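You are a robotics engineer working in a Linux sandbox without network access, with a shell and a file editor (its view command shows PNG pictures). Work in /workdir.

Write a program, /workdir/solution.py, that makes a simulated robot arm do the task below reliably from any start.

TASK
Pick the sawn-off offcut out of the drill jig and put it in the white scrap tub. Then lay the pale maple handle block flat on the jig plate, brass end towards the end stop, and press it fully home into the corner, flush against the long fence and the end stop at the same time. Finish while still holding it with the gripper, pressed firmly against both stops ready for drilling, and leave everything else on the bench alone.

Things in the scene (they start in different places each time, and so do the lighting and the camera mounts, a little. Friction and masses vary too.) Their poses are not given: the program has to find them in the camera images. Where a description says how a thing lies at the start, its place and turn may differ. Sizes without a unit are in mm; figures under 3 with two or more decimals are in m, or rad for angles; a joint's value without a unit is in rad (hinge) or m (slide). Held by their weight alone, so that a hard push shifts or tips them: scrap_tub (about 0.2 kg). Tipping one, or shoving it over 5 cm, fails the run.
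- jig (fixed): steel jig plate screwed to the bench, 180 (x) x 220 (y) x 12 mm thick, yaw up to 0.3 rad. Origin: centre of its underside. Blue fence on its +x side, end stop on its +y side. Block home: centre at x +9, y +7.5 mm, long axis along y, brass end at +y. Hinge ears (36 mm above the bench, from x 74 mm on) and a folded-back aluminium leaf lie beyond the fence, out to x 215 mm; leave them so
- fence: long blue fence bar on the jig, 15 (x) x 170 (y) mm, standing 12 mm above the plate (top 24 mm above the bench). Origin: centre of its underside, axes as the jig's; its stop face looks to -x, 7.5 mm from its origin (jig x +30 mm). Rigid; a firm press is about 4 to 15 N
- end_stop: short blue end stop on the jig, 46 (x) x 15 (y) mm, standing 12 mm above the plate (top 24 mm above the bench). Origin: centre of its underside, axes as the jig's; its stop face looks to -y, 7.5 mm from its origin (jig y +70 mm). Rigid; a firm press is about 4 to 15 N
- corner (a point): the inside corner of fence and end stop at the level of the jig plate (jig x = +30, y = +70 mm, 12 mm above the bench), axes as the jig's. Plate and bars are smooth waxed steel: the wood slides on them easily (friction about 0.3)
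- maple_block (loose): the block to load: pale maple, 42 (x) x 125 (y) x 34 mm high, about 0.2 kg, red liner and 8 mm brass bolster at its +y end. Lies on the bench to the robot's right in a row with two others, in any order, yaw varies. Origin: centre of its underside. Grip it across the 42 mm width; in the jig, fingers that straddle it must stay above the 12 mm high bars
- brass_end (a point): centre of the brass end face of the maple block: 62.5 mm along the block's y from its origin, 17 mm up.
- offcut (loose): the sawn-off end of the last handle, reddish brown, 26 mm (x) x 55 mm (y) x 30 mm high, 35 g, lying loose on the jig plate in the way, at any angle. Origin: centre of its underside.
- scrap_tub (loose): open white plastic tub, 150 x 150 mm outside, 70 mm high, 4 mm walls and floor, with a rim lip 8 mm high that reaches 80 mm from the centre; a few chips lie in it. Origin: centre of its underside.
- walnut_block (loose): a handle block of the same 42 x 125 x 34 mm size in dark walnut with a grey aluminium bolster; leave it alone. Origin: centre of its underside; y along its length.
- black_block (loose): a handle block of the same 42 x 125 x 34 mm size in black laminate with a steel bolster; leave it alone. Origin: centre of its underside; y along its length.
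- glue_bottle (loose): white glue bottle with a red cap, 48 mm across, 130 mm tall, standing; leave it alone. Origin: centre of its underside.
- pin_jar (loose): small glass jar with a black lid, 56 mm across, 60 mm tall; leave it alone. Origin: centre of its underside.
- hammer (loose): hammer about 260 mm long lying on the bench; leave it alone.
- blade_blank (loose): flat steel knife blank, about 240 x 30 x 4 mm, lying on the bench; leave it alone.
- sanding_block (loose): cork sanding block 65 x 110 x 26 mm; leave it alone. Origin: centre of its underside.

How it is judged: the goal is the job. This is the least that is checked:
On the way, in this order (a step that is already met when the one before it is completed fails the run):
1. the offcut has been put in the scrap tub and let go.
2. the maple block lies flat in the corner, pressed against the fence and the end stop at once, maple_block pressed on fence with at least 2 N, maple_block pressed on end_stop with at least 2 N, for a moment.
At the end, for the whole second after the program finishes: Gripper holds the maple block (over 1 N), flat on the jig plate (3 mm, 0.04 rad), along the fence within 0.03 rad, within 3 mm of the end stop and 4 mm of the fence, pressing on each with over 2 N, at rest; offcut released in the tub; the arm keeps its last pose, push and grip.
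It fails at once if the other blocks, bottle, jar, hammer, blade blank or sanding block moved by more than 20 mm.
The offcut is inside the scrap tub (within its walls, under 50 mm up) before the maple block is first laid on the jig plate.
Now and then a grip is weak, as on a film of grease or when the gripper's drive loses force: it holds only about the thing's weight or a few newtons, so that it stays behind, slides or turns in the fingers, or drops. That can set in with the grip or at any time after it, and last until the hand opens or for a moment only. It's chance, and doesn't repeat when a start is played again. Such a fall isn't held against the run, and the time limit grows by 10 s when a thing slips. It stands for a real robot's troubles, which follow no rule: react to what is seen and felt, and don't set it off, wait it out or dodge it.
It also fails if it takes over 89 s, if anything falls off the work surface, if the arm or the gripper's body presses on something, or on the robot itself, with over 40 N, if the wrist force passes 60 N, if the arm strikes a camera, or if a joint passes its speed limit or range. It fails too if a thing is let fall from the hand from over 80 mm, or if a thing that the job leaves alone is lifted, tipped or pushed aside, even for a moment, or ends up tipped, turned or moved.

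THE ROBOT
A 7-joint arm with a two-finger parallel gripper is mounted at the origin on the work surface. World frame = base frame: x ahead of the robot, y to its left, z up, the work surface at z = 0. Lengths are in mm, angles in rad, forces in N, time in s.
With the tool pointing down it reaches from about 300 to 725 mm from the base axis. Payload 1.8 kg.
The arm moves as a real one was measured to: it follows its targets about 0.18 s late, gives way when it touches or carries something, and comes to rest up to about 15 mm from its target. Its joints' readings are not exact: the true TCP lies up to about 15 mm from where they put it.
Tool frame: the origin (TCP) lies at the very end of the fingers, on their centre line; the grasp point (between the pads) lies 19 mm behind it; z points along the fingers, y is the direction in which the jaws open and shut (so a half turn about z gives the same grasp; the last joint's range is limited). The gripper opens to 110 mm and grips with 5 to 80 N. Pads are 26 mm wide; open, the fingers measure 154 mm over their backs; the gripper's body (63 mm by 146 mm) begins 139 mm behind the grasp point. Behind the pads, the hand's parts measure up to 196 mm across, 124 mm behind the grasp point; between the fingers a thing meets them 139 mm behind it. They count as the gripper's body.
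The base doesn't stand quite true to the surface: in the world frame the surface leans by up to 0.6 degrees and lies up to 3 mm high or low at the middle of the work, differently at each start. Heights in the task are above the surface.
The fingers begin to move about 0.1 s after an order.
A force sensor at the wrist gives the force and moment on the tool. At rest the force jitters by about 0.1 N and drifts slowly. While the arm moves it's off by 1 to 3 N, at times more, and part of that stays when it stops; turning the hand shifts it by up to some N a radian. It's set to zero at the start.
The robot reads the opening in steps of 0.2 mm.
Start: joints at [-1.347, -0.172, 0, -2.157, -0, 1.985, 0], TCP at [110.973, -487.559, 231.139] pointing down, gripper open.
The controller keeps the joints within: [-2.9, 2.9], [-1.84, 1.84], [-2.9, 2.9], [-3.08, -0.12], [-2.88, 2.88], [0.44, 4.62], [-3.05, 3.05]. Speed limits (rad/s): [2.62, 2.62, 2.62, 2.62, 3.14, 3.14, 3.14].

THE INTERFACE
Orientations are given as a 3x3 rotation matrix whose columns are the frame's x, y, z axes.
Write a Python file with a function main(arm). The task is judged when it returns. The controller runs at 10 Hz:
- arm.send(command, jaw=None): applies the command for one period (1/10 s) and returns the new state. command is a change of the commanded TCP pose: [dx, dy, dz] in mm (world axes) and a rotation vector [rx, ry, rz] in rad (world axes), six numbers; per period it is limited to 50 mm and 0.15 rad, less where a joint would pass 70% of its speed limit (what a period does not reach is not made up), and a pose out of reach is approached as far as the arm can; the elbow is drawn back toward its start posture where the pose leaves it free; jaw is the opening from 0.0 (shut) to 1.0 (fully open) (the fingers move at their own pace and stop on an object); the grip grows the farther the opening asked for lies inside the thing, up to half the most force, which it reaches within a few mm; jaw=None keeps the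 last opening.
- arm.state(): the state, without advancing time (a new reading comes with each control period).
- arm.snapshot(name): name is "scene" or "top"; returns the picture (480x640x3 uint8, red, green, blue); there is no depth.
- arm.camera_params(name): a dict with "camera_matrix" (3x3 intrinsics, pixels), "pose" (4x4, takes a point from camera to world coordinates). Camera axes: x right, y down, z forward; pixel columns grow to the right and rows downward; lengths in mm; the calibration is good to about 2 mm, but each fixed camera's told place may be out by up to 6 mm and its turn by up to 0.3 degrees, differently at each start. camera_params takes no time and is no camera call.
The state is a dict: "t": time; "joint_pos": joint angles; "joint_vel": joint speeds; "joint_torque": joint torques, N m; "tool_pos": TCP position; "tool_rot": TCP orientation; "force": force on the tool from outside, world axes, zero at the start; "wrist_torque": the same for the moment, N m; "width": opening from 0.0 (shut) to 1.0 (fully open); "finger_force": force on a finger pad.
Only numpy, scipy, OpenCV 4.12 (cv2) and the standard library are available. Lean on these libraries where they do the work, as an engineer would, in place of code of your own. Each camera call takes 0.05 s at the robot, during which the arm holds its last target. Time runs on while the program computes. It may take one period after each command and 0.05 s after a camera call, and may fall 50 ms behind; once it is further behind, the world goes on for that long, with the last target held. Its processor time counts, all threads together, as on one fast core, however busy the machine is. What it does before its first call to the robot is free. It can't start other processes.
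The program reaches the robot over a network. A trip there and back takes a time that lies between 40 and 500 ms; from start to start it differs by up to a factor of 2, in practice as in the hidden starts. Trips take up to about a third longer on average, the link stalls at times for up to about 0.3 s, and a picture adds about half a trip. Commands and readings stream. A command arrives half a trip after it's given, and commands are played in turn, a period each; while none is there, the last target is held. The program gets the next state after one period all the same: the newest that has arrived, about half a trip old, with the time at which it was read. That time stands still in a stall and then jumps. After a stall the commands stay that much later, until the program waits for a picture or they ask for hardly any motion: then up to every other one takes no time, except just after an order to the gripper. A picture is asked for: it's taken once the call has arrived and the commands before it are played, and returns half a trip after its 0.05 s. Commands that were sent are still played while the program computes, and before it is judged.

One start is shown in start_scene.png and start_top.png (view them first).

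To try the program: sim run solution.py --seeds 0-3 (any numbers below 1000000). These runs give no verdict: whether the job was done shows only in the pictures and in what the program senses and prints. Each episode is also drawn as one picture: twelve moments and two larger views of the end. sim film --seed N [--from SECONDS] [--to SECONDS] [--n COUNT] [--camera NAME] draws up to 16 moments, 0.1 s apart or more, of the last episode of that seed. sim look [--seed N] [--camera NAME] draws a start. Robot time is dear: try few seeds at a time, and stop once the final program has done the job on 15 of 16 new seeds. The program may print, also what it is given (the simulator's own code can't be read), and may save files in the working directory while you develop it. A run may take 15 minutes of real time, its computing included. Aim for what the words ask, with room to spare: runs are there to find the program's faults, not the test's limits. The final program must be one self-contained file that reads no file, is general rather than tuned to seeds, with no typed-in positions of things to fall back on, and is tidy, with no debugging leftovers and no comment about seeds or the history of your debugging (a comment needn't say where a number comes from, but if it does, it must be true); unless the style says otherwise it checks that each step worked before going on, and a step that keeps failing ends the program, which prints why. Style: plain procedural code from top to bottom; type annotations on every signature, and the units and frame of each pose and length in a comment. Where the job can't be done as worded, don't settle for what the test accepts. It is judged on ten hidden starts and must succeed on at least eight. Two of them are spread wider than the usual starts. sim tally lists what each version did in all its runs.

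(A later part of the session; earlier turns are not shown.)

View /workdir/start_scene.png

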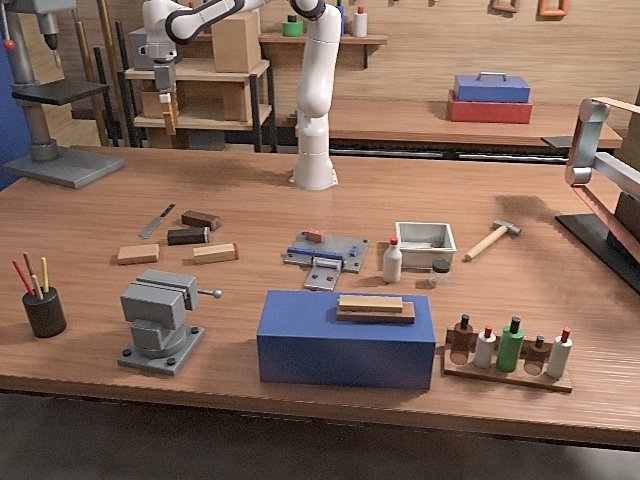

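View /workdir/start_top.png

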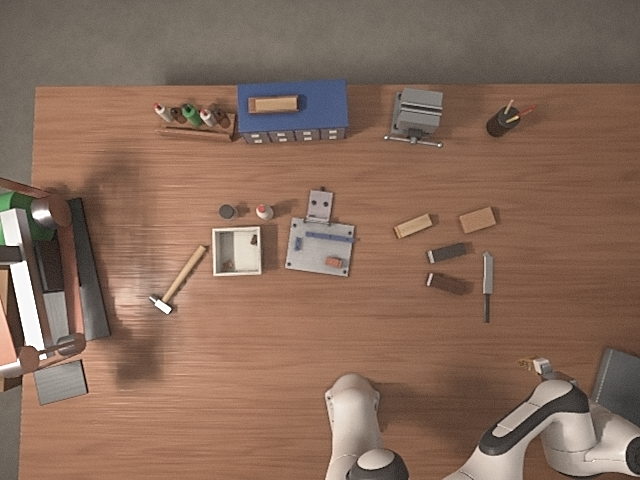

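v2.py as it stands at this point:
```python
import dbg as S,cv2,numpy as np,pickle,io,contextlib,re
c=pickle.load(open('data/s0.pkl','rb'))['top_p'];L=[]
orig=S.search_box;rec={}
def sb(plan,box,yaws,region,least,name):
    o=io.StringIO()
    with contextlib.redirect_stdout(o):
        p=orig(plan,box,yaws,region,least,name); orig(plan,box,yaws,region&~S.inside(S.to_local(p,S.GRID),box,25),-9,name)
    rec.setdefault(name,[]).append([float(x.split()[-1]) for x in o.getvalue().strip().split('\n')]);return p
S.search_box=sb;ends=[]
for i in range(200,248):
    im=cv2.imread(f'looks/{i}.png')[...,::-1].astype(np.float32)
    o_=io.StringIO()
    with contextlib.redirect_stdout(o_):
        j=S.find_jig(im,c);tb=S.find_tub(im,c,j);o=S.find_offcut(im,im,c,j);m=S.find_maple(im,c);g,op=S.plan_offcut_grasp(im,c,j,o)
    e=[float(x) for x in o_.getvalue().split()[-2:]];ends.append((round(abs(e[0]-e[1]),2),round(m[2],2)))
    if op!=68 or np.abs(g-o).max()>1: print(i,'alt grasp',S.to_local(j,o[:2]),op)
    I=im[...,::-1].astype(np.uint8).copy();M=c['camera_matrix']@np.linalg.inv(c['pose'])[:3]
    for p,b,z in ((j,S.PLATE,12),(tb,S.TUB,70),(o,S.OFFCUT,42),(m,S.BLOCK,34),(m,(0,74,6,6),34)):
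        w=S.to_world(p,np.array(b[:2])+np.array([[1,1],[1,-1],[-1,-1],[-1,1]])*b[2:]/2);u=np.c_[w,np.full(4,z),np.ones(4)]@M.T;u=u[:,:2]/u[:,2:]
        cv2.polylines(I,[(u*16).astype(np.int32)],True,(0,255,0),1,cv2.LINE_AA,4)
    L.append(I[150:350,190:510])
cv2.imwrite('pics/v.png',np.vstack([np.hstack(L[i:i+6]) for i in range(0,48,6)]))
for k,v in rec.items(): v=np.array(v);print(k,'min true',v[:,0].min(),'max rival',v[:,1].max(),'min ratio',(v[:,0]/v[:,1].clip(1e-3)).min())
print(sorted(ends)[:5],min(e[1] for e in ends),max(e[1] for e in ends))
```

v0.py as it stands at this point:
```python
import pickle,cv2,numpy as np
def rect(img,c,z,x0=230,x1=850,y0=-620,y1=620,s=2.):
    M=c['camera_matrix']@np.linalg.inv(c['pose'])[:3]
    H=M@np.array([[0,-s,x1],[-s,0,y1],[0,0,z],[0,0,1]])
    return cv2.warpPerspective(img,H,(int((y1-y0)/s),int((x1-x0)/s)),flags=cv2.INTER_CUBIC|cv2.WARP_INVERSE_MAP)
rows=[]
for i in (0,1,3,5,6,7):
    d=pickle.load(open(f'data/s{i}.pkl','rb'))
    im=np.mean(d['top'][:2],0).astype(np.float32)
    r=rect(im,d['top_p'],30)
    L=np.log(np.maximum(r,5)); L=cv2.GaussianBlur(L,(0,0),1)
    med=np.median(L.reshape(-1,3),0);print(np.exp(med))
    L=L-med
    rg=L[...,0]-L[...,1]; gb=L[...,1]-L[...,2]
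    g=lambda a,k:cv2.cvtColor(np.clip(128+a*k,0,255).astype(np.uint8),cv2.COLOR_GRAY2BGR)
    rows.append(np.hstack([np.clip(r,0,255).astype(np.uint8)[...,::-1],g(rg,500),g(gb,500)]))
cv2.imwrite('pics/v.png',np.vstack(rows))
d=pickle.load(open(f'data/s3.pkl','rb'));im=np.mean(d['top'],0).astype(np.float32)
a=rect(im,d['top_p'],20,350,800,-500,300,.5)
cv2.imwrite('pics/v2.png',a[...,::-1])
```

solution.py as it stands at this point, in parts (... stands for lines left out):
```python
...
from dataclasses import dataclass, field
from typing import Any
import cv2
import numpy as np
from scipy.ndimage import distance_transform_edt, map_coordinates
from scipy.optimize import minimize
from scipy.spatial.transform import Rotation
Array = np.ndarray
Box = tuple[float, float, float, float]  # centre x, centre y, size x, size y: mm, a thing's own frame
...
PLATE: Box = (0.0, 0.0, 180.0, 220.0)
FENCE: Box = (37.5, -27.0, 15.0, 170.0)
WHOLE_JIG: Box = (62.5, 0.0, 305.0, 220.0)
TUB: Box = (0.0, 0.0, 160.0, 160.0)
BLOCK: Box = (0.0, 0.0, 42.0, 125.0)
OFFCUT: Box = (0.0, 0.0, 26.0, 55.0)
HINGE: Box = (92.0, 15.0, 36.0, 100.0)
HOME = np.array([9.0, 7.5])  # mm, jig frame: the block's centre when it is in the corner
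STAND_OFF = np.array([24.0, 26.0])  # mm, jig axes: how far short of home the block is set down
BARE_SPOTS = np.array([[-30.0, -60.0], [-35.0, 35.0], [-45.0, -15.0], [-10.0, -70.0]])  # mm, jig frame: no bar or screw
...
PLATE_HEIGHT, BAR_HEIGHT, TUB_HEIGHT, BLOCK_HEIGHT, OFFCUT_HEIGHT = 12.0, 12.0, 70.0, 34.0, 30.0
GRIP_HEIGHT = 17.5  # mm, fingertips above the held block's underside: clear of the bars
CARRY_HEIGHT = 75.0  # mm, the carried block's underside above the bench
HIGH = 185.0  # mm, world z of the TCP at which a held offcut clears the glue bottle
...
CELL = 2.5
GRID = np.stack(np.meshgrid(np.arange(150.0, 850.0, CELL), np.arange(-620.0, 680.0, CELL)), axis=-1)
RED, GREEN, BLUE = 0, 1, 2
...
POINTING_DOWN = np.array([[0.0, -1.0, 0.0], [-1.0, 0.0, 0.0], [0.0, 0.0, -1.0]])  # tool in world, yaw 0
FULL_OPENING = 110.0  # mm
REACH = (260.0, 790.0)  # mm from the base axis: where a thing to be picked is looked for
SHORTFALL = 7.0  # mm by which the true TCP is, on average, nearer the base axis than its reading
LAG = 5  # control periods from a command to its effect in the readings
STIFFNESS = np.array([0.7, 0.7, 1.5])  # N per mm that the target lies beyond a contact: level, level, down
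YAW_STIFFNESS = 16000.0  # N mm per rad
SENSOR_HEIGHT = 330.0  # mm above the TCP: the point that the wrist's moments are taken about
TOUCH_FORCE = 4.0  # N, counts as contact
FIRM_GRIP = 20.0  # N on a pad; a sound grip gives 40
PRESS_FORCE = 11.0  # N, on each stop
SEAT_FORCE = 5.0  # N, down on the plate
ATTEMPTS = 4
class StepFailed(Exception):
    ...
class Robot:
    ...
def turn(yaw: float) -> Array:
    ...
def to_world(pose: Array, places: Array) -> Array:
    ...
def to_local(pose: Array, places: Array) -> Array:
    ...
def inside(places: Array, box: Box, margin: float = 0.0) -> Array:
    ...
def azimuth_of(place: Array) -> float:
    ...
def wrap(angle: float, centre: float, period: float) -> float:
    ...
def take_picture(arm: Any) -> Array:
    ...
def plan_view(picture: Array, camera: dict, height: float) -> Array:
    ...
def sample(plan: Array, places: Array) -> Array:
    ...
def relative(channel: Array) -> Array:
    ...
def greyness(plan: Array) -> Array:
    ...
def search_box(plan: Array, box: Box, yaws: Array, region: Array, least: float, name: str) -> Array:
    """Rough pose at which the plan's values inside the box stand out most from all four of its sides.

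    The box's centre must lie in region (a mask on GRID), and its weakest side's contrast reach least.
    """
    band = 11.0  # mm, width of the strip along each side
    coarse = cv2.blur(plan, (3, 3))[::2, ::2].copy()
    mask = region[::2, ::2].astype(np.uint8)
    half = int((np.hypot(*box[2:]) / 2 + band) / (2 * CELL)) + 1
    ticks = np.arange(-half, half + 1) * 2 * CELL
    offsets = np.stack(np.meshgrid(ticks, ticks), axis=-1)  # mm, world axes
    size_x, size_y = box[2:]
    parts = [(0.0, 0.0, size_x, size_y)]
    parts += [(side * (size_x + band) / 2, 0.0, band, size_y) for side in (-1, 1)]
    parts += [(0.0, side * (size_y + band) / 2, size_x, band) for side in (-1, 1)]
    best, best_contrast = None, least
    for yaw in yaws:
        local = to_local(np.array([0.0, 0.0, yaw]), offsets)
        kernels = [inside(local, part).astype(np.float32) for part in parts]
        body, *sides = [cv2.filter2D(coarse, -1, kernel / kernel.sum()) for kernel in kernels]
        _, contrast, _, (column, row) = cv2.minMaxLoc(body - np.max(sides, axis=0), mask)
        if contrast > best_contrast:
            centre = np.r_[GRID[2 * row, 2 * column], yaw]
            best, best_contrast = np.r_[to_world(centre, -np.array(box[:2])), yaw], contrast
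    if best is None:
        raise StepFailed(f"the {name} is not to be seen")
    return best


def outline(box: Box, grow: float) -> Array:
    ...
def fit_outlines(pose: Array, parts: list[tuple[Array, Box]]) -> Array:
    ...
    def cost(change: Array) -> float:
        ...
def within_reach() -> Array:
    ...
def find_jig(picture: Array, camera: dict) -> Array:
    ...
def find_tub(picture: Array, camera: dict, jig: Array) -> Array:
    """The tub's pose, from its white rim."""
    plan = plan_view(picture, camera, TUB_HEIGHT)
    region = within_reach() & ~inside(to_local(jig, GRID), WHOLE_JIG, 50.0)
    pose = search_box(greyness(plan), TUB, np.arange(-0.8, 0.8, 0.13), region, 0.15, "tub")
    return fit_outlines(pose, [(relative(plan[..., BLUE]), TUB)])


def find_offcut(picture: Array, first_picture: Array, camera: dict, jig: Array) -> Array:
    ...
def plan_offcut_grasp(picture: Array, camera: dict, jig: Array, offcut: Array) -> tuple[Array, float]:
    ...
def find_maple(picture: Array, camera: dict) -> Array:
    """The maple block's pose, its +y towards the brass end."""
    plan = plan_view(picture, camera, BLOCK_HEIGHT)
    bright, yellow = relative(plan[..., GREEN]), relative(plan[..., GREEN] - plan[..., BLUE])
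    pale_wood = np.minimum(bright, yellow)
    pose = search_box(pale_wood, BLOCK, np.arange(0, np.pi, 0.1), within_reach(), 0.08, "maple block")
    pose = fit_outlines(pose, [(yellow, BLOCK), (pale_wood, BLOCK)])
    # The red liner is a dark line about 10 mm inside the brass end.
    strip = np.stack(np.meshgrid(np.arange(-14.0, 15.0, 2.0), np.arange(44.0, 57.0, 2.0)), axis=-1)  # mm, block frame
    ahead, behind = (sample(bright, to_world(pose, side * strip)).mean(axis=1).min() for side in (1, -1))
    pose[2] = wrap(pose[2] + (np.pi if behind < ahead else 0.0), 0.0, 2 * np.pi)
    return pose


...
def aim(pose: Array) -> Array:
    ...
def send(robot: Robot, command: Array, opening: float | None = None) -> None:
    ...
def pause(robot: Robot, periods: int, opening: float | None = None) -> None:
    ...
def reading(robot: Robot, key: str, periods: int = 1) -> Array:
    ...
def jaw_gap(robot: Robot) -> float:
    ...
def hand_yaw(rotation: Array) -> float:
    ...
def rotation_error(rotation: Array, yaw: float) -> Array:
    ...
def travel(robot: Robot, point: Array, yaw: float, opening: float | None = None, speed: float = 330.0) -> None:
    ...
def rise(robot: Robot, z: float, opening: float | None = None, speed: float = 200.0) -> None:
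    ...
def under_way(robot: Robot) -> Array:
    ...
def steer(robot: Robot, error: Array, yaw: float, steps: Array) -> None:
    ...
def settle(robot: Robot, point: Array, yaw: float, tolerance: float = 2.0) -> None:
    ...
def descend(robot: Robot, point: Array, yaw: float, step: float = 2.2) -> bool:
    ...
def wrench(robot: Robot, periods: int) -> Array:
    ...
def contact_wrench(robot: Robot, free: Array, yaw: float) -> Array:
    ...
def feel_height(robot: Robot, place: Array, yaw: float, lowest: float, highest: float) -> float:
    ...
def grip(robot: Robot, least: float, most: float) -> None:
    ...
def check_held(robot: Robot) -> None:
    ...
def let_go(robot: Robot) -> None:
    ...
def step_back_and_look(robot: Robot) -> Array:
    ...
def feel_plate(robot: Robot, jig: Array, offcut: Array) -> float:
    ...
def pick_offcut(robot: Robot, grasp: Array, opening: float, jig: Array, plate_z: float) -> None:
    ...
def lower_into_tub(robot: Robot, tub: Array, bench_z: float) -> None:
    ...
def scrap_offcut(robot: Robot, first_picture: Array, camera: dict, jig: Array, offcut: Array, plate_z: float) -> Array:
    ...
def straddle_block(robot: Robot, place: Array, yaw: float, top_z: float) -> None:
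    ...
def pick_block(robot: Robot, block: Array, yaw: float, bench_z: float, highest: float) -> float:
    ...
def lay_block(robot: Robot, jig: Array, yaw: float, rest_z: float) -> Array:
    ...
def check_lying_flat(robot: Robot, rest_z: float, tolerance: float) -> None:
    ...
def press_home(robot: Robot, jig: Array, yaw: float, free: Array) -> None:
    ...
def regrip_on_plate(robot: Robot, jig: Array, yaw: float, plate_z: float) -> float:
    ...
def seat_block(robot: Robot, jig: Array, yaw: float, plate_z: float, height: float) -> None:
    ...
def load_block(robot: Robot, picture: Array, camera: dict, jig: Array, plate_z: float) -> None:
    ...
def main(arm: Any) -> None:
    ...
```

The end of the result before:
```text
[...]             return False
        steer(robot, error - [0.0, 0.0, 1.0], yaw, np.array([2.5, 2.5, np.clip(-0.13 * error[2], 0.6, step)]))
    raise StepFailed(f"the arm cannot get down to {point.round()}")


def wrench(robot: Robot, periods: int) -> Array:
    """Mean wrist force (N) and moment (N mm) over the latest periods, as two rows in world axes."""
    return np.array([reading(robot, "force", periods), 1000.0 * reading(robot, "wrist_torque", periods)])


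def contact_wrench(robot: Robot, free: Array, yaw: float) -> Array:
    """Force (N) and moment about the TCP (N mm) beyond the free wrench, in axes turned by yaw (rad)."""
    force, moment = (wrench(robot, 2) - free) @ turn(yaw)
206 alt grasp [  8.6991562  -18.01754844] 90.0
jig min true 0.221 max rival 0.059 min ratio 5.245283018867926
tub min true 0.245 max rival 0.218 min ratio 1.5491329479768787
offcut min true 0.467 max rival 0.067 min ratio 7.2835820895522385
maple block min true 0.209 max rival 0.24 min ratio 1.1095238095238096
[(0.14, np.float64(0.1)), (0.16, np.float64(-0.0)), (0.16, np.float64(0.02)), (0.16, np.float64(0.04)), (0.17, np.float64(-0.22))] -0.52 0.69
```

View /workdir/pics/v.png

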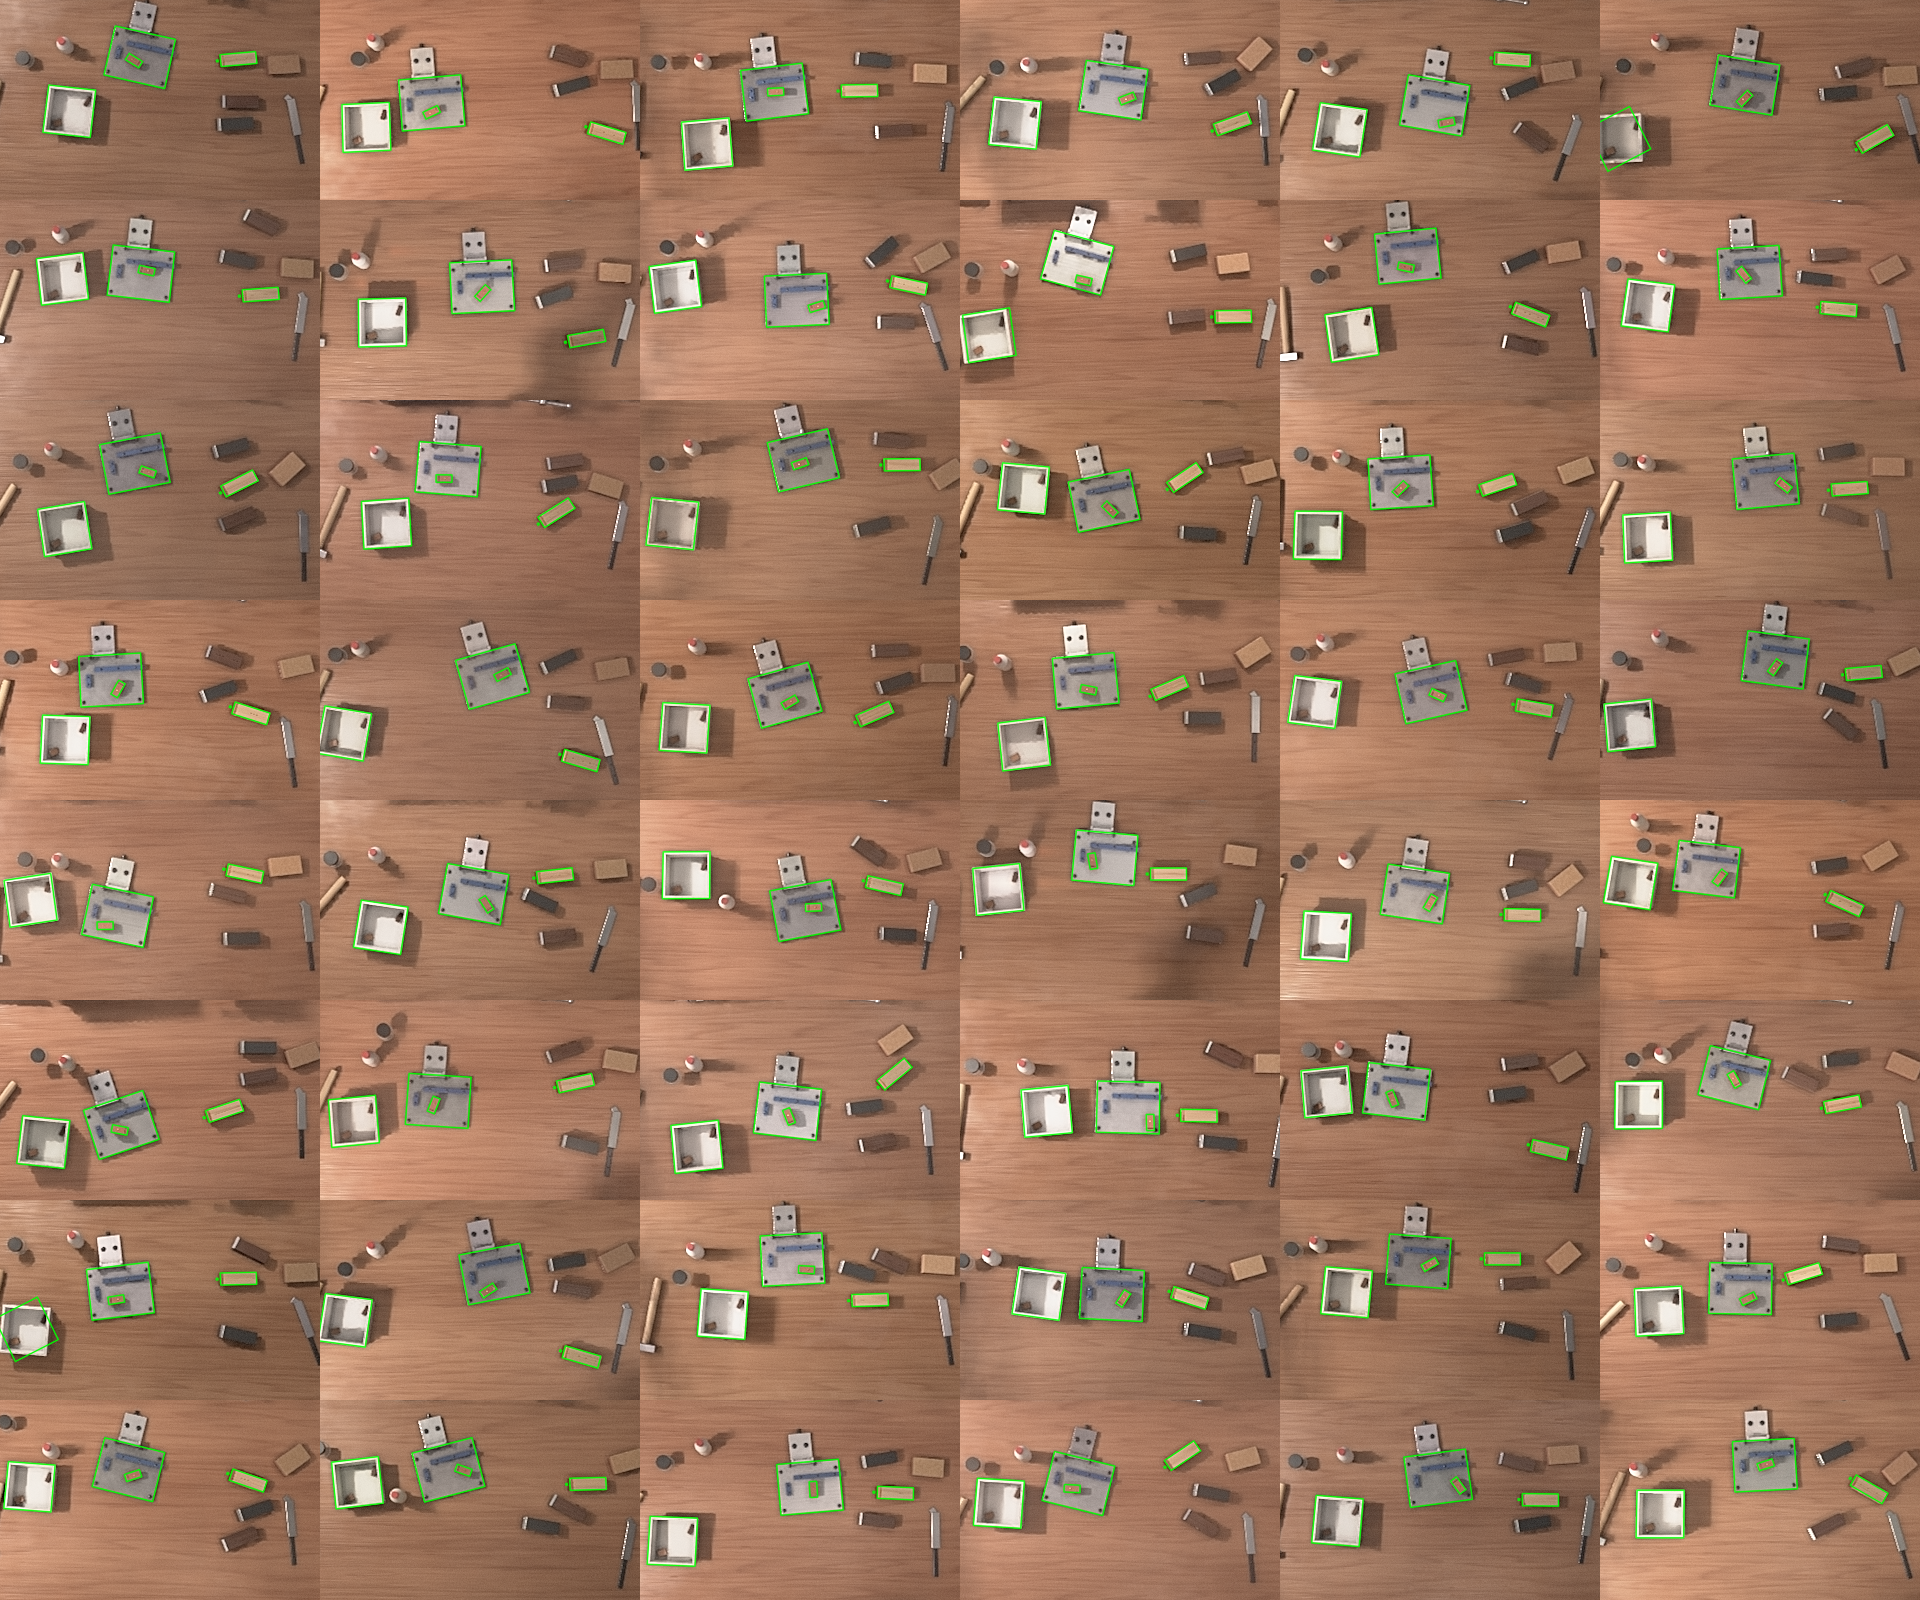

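```bash
cd /workdir; python3 - <<'E'
s=open('dbg.py').read()
def rep(a,b):
    global s
    assert a in s,a
    s=s.replace(a,b)
rep("""    parts += [(side * (size_x + band) / 2, 0.0, band, size_y) for side in (-1, 1)]
""","""    parts += [(side * (size_x + band) / 2, end * size_y / 4, band, size_y / 2) for side in (-1, 1) for end in (-1, 1)]
""")
rep("""    pose = search_box(greyness(plan), TUB, np.arange(-0.8, 0.8, 0.13), region, 0.15, "tub")
    return fit_outlines(pose, [(relative(plan[..., BLUE]), TUB)])""","""    white = relative(plan[..., BLUE])
    pose = search_box(np.minimum(white - 1.0, greyness(plan)), TUB, np.arange(-0.8, 0.8, 0.1), region, 0.1, "tub")
    return fit_outlines(pose, [(white, TUB)])""")
open('dbg.py','w').write(s)
open('solution.py','w').write(''.join(l for l in s.splitlines(True) if '"DBG' not in l))
t=open('v2.py').read()
t=t.replace("p=orig(plan,box,yaws,region,least,name); orig(","p=orig(plan,box,yaws,region,least,name); q=orig(").replace("    rec.setd","    riv.setdefault(name,[]).append(q.round(1))\n    rec.setd").replace("rec={}","rec={};riv={};tubs=[]").replace("    e=[fl","    tubs.append(round(tb[2],2))\n    e=[fl")
t+="""v=np.array(rec['maple block'])
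for i in np.argsort(-v[:,1]/v[:,0])[:6]: print(200+i,v[i],riv['maple block'][i])
print(min(tubs),max(tubs))
"""
open('v2.py','w').write(t)
E
python3 v2.py
```

```text
206 alt grasp [  8.6991562  -18.01754844] 90.0
jig min true 0.203 max rival 0.042 min ratio 5.8
tub min true 0.183 max rival 0.175 min ratio 1.5333333333333332
offcut min true 0.422 max rival 0.066 min ratio 7.4461538461538455
maple block min true 0.209 max rival 0.229 min ratio 1.1019417475728157
[(0.14, np.float64(0.1)), (0.16, np.float64(-0.0)), (0.16, np.float64(0.02)), (0.16, np.float64(0.04)), (0.17, np.float64(-0.22))] -0.52 0.69
226 [0.227 0.206] [ 4.7e+02 -4.5e+01  2.0e-01]
236 [0.296 0.226] [5.05e+02 1.25e+02 2.00e-01]
222 [0.261 0.182] [515. -15.   3.]
213 [0.287 0.192] [5.75e+02 1.05e+02 2.00e-01]
240 [0.313 0.209] [6.2e+02 5.0e+01 2.0e-01]
238 [0.289 0.188] [610.  -15.    3.1]
-0.89 0.56
```

```bash
cd /workdir; sed -i 's/pale_wood = np.minimum(bright, yellow)/pale_wood = np.maximum(np.minimum(bright, yellow), 0.5)/' dbg.py; cat >> v2.py <<'E'
bad=np.argsort(-np.abs(tubs))[:4];print(bad+200,np.array(tubs)[bad]);R=[]
for i in bad:
    im=cv2.imread(f'looks/{200+i}.png')[...,::-1].astype(np.float32);p=S.plan_view(im,c,70);f=np.minimum(S.relative(p[...,2])-1,S.greyness(p))
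    R.append(np.vstack([p[330:,:220,::-1].clip(0,255).astype(np.uint8),cv2.cvtColor((f[330:,:220]*150+80).clip(0,255).astype(np.uint8),8)]))
cv2.imwrite('pics/v2.png',cv2.resize(np.hstack(R),None,fx=2,fy=2))
E
python3 v2.py
```

View /workdir/pics/v2.png

```text
206 alt grasp [  8.6991562  -18.01754844] 90.0
jig min true 0.203 max rival 0.042 min ratio 5.8
tub min true 0.183 max rival 0.175 min ratio 1.5333333333333332
offcut min true 0.422 max rival 0.066 min ratio 7.4461538461538455
maple block min true 0.209 max rival 0.18 min ratio 1.8717948717948716
[(0.14, np.float64(-0.01)), (0.14, np.float64(0.1)), (0.16, np.float64(0.02)), (0.16, np.float64(0.04)), (0.17, np.float64(-0.22))] -0.52 2.82
223 [0.292 0.156] [385.  530.    1.4]
229 [0.305 0.148] [635.  330.    2.7]
207 [0.209 0.101] [530.  555.    1.8]
234 [0.337 0.162] [630.  310.    2.9]
247 [0.245 0.093] [5.55e+02 3.95e+02 2.00e-01]
203 [0.352 0.131] [ 150.  -620.     3.1]
-0.89 0.56
[227 236 219 214] [-0.89 -0.68  0.56 -0.56]
```

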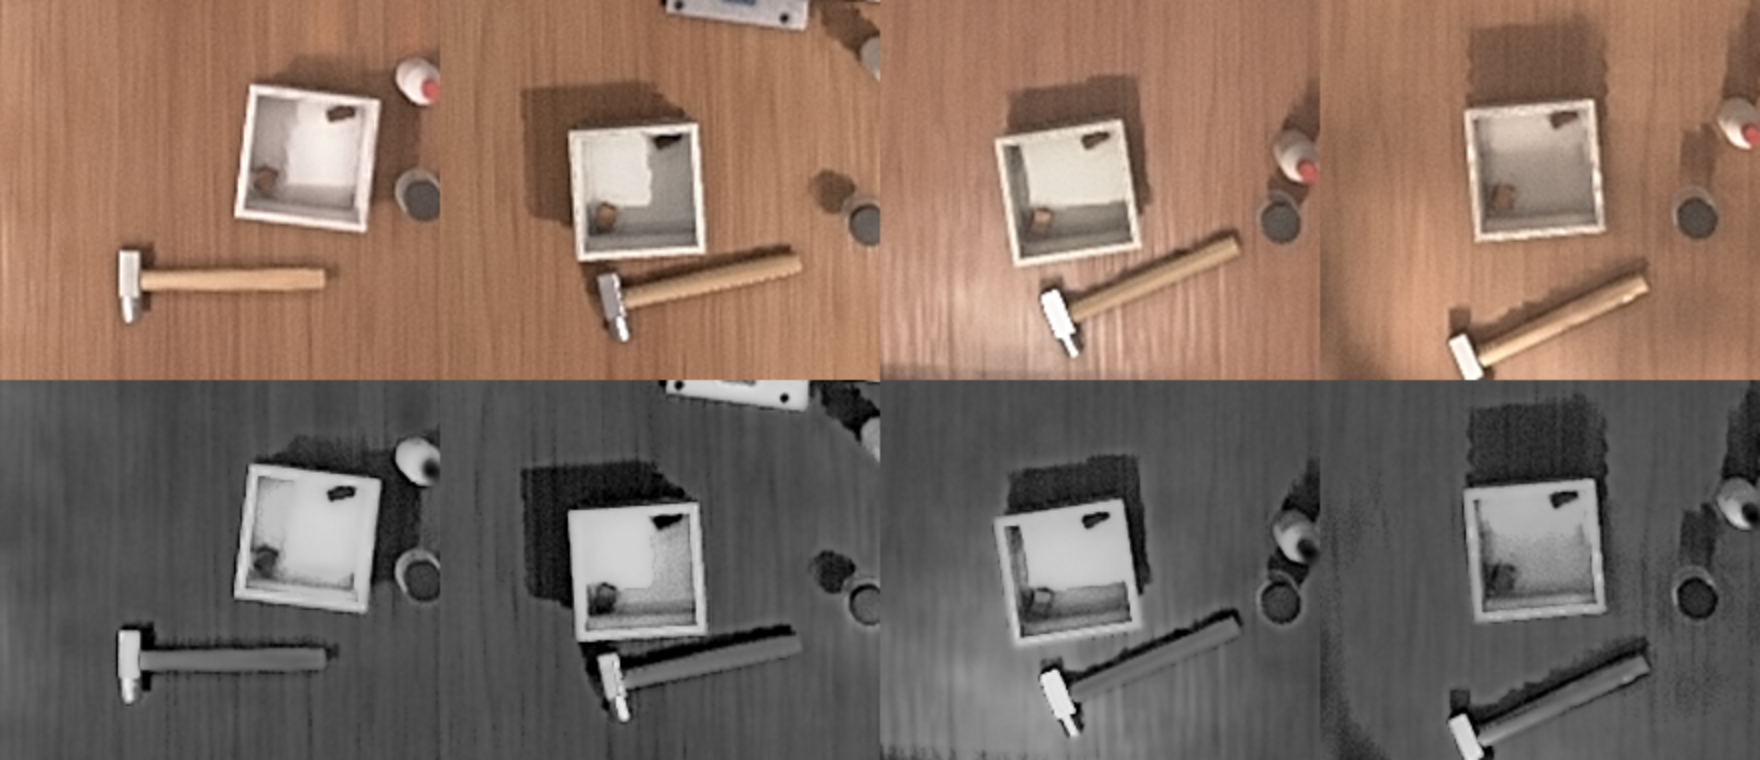

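```bash
cd /workdir; python3 - <<'E'
s=open('dbg.py').read()
def rep(a,b):
    global s
    assert a in s,a
    s=s.replace(a,b)
rep("    band = 11.0  # mm, width of the strip along each side\n","    band, gap = 11.0, 3.0  # mm: width of the strip along each side, and its distance from the box\n")
rep("/ 2 + band) /","/ 2 + gap + band) /")
rep("""    parts += [(side * (size_x + band) / 2, end * size_y / 4, band, size_y / 2) for side in (-1, 1) for end in (-1, 1)]
    parts += [(0.0, side * (size_y + band) / 2, size_x, band) for side in (-1, 1)]
""","""    parts += [(side * ((size_x + band) / 2 + gap), 0.0, band, size_y) for side in (-1, 1)]
    parts += [(0.0, side * ((size_y + band) / 2 + gap), size_x, band) for side in (-1, 1)]
""")
open('dbg.py','w').write(s)
E
python3 v2.py; cat > v3.py <<'E'
import dbg as S,cv2,numpy as np,pickle,io,contextlib
c=pickle.load(open('data/s0.pkl','rb'))['top_p'];L=[]
for i in range(200,248):
    im=cv2.imread(f'looks/{i}.png')[...,::-1].astype(np.float32)
    with contextlib.redirect_stdout(io.StringIO()) as o: m=S.find_maple(im,c)
    p=S.plan_view(im,c,34);g=np.stack(np.meshgrid(np.arange(-35,35,.6),np.arange(-90,90,.6),indexing='ij'),-1)
    I=np.stack([S.sample(p[...,k],S.to_world(m,g)) for k in (2,1,0)],-1).clip(0,255).astype(np.uint8).copy()
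    cv2.rectangle(I,(46,23),(254,93),(0,255,0));cv2.putText(I,f"{i} {m[2]:.1f} "+' '.join(o.getvalue().split()[-2:]),(3,14),0,.5,(255,255,255));L.append(I)
cv2.imwrite('pics/v.png',np.vstack([np.hstack(L[i:i+6]) for i in range(0,48,6)]))
E
python3 v3.py
```

View /workdir/pics/v.png

```text
206 alt grasp [  8.6991562  -18.01754844] 90.0
jig min true 0.264 max rival 0.09 min ratio 4.289156626506023
tub min true 0.262 max rival 0.198 min ratio 1.7702702702702704
offcut min true 0.596 max rival 0.082 min ratio 8.785714285714285
maple block min true 0.222 max rival 0.225 min ratio 1.1808510638297873
[(0.14, np.float64(0.1)), (0.15, np.float64(-0.01)), (0.16, np.float64(0.02)), (0.16, np.float64(0.04)), (0.17, np.float64(-0.22))] -0.52 2.82
207 [0.222 0.188] [ 600.  -490.     2.8]
247 [0.257 0.21 ] [560.  385.    3.1]
229 [0.31  0.225] [640.  340.    2.7]
223 [0.3   0.178] [380.  530.    1.3]
234 [0.354 0.207] [630.  310.    2.9]
240 [0.303 0.171] [ 655.  -440.     0.9]
-0.14 0.56
[219 212 210 209] [0.56 0.18 0.17 0.17]
```

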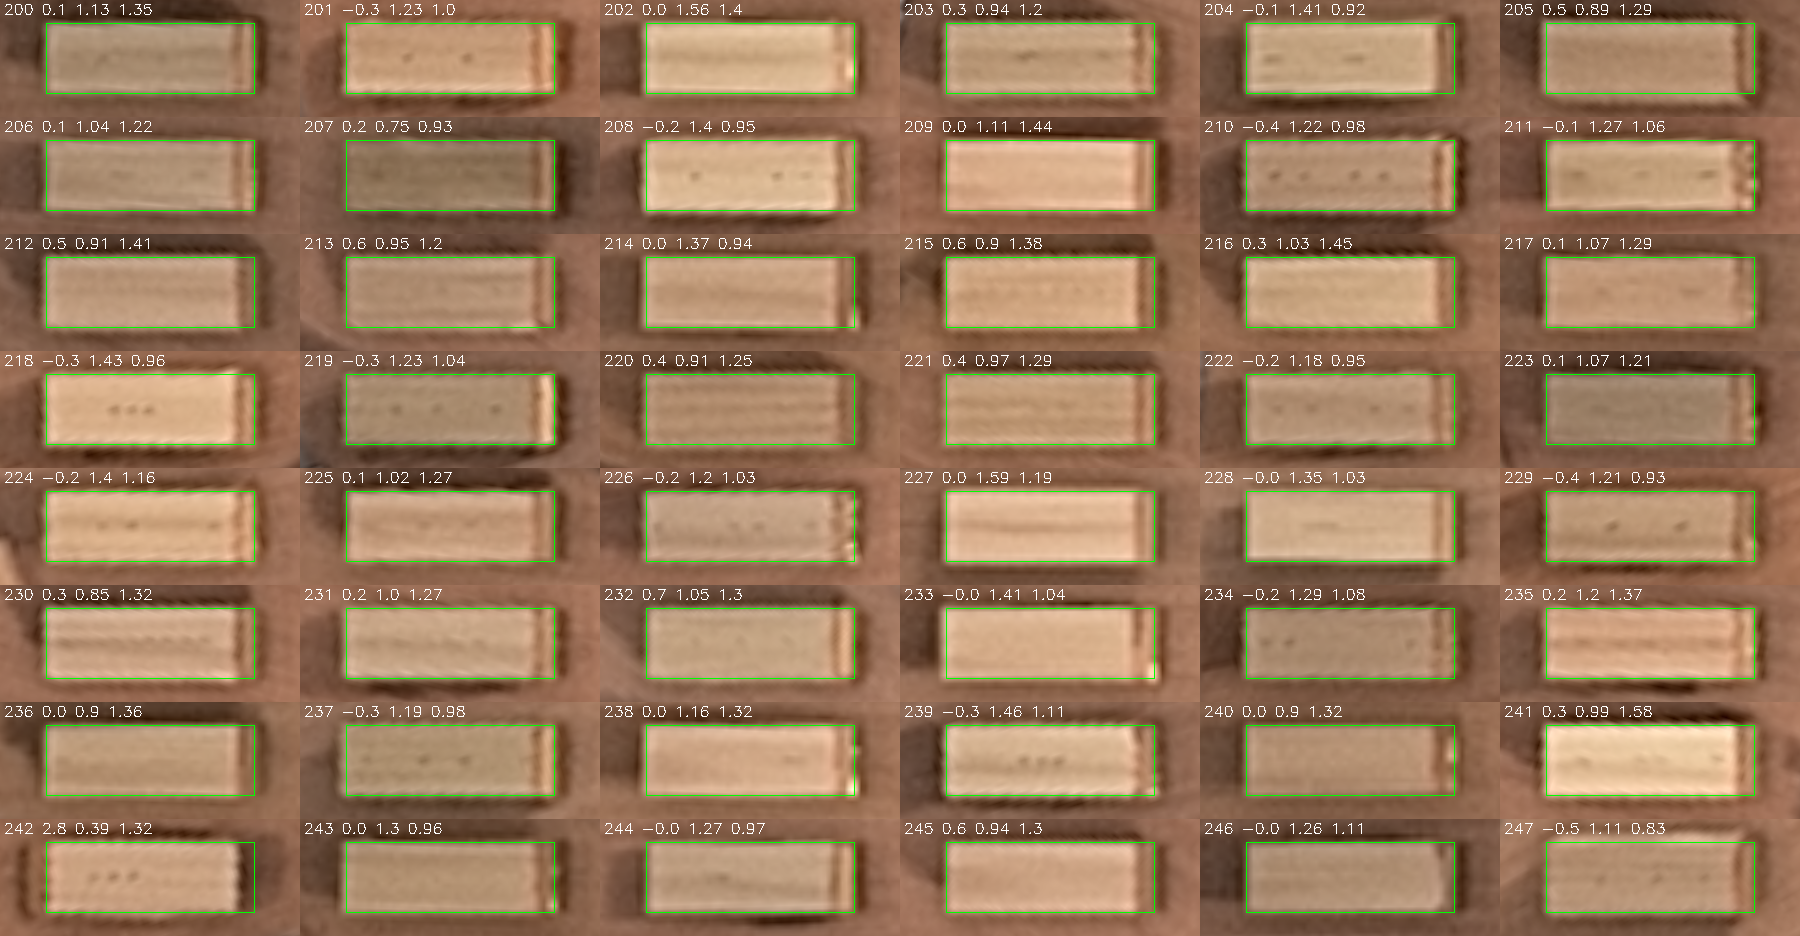

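```bash
cd /workdir; cat > v4.py <<'E'
import dbg as S,cv2,numpy as np,pickle,io,contextlib,glob
c0=pickle.load(open('data/s0.pkl','rb'))['top_p'];D=[(i,cv2.imread(f'looks/{i}.png')[...,::-1].astype(np.float32),c0) for i in range(200,248)]
for f in glob.glob('data/run*.pkl'):
    log,pics,c,*_=pickle.load(open(f,'rb'))
    for n in range(2,len(pics)-1,2): D.append((f[8:-4]+'_%d'%n,np.mean(pics[n:n+2],0).astype(np.float32),c))
    if len(pics)%2: D.append((f[8:-4]+'_end',pics[-1],c))
F=[];WOOD=(0,0,42,114)
for k,im,c in D:
    p=S.plan_view(im,c,34);b,y=S.relative(p[...,1]),S.relative(p[...,1]-p[...,2]);pw=np.maximum(np.minimum(b,y),.5)
    with contextlib.redirect_stdout(io.StringIO()): m=S.search_box(pw,S.BLOCK,np.arange(0,np.pi,.1),S.within_reach(),.08,'')
    m[2]=S.wrap(m[2],0,np.pi)
    fits=[S.fit_outlines(np.r_[S.to_world(m,np.array([0,s])),m[2]],[(pw,WOOD)]) for s in (-5,5)]
    sc=[(S.sample(pw,S.to_world(q,S.outline(WOOD,-3)))-S.sample(pw,S.to_world(q,S.outline(WOOD,3)))).sum() for q in fits];m=fits[np.argmax(sc)]
    band=lambda ch,s,a,b_:S.sample(ch,S.to_world(m,s*np.stack(np.meshgrid(np.arange(-14,15,2.),np.arange(a,b_+.1,1.)),-1))).mean()
    rb=S.relative(p[...,0]-p[...,2]);rg=S.relative(p[...,0]-p[...,1])
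    f=lambda ch,a,b_:band(ch,1,a,b_)-band(ch,-1,a,b_)
    F.append([f(rb,54,66),f(rb,54,66)-f(rb,72,80),f(rb,52,62)-f(rb,74,82)*.5,f(y,58,66)-f(y,72,80),f(rg,50,62),f(rg,48,58),f(rb,48,58),f(b,61,66)-f(b,70,76)])
F=np.array(F);np.set_printoptions(precision=2,suppress=True,linewidth=200);print(len(F));print(F.mean(0));print(F.std(0));print(F.min(0));print([D[i][0] for i in F.argmin(0)]);print(np.sort(F,0)[1:4])
E
python3 v4.py
```

```text
76
[0.26 0.11 0.17 0.13 0.23 0.19 0.18 0.18]
[0.15 0.17 0.13 0.24 0.09 0.07 0.06 0.67]
[-0.12 -0.28 -0.16 -0.41 -0.06 -0.    0.01 -1.17]
[209, 235, 235, 202, 235, 235, 209, 202]
[[-0.09 -0.23 -0.1  -0.29 -0.03  0.03  0.04 -1.17]
 [-0.02 -0.22 -0.09 -0.27  0.03  0.06  0.06 -1.15]
 [-0.   -0.21 -0.07 -0.27  0.06  0.08  0.06 -1.09]]
```

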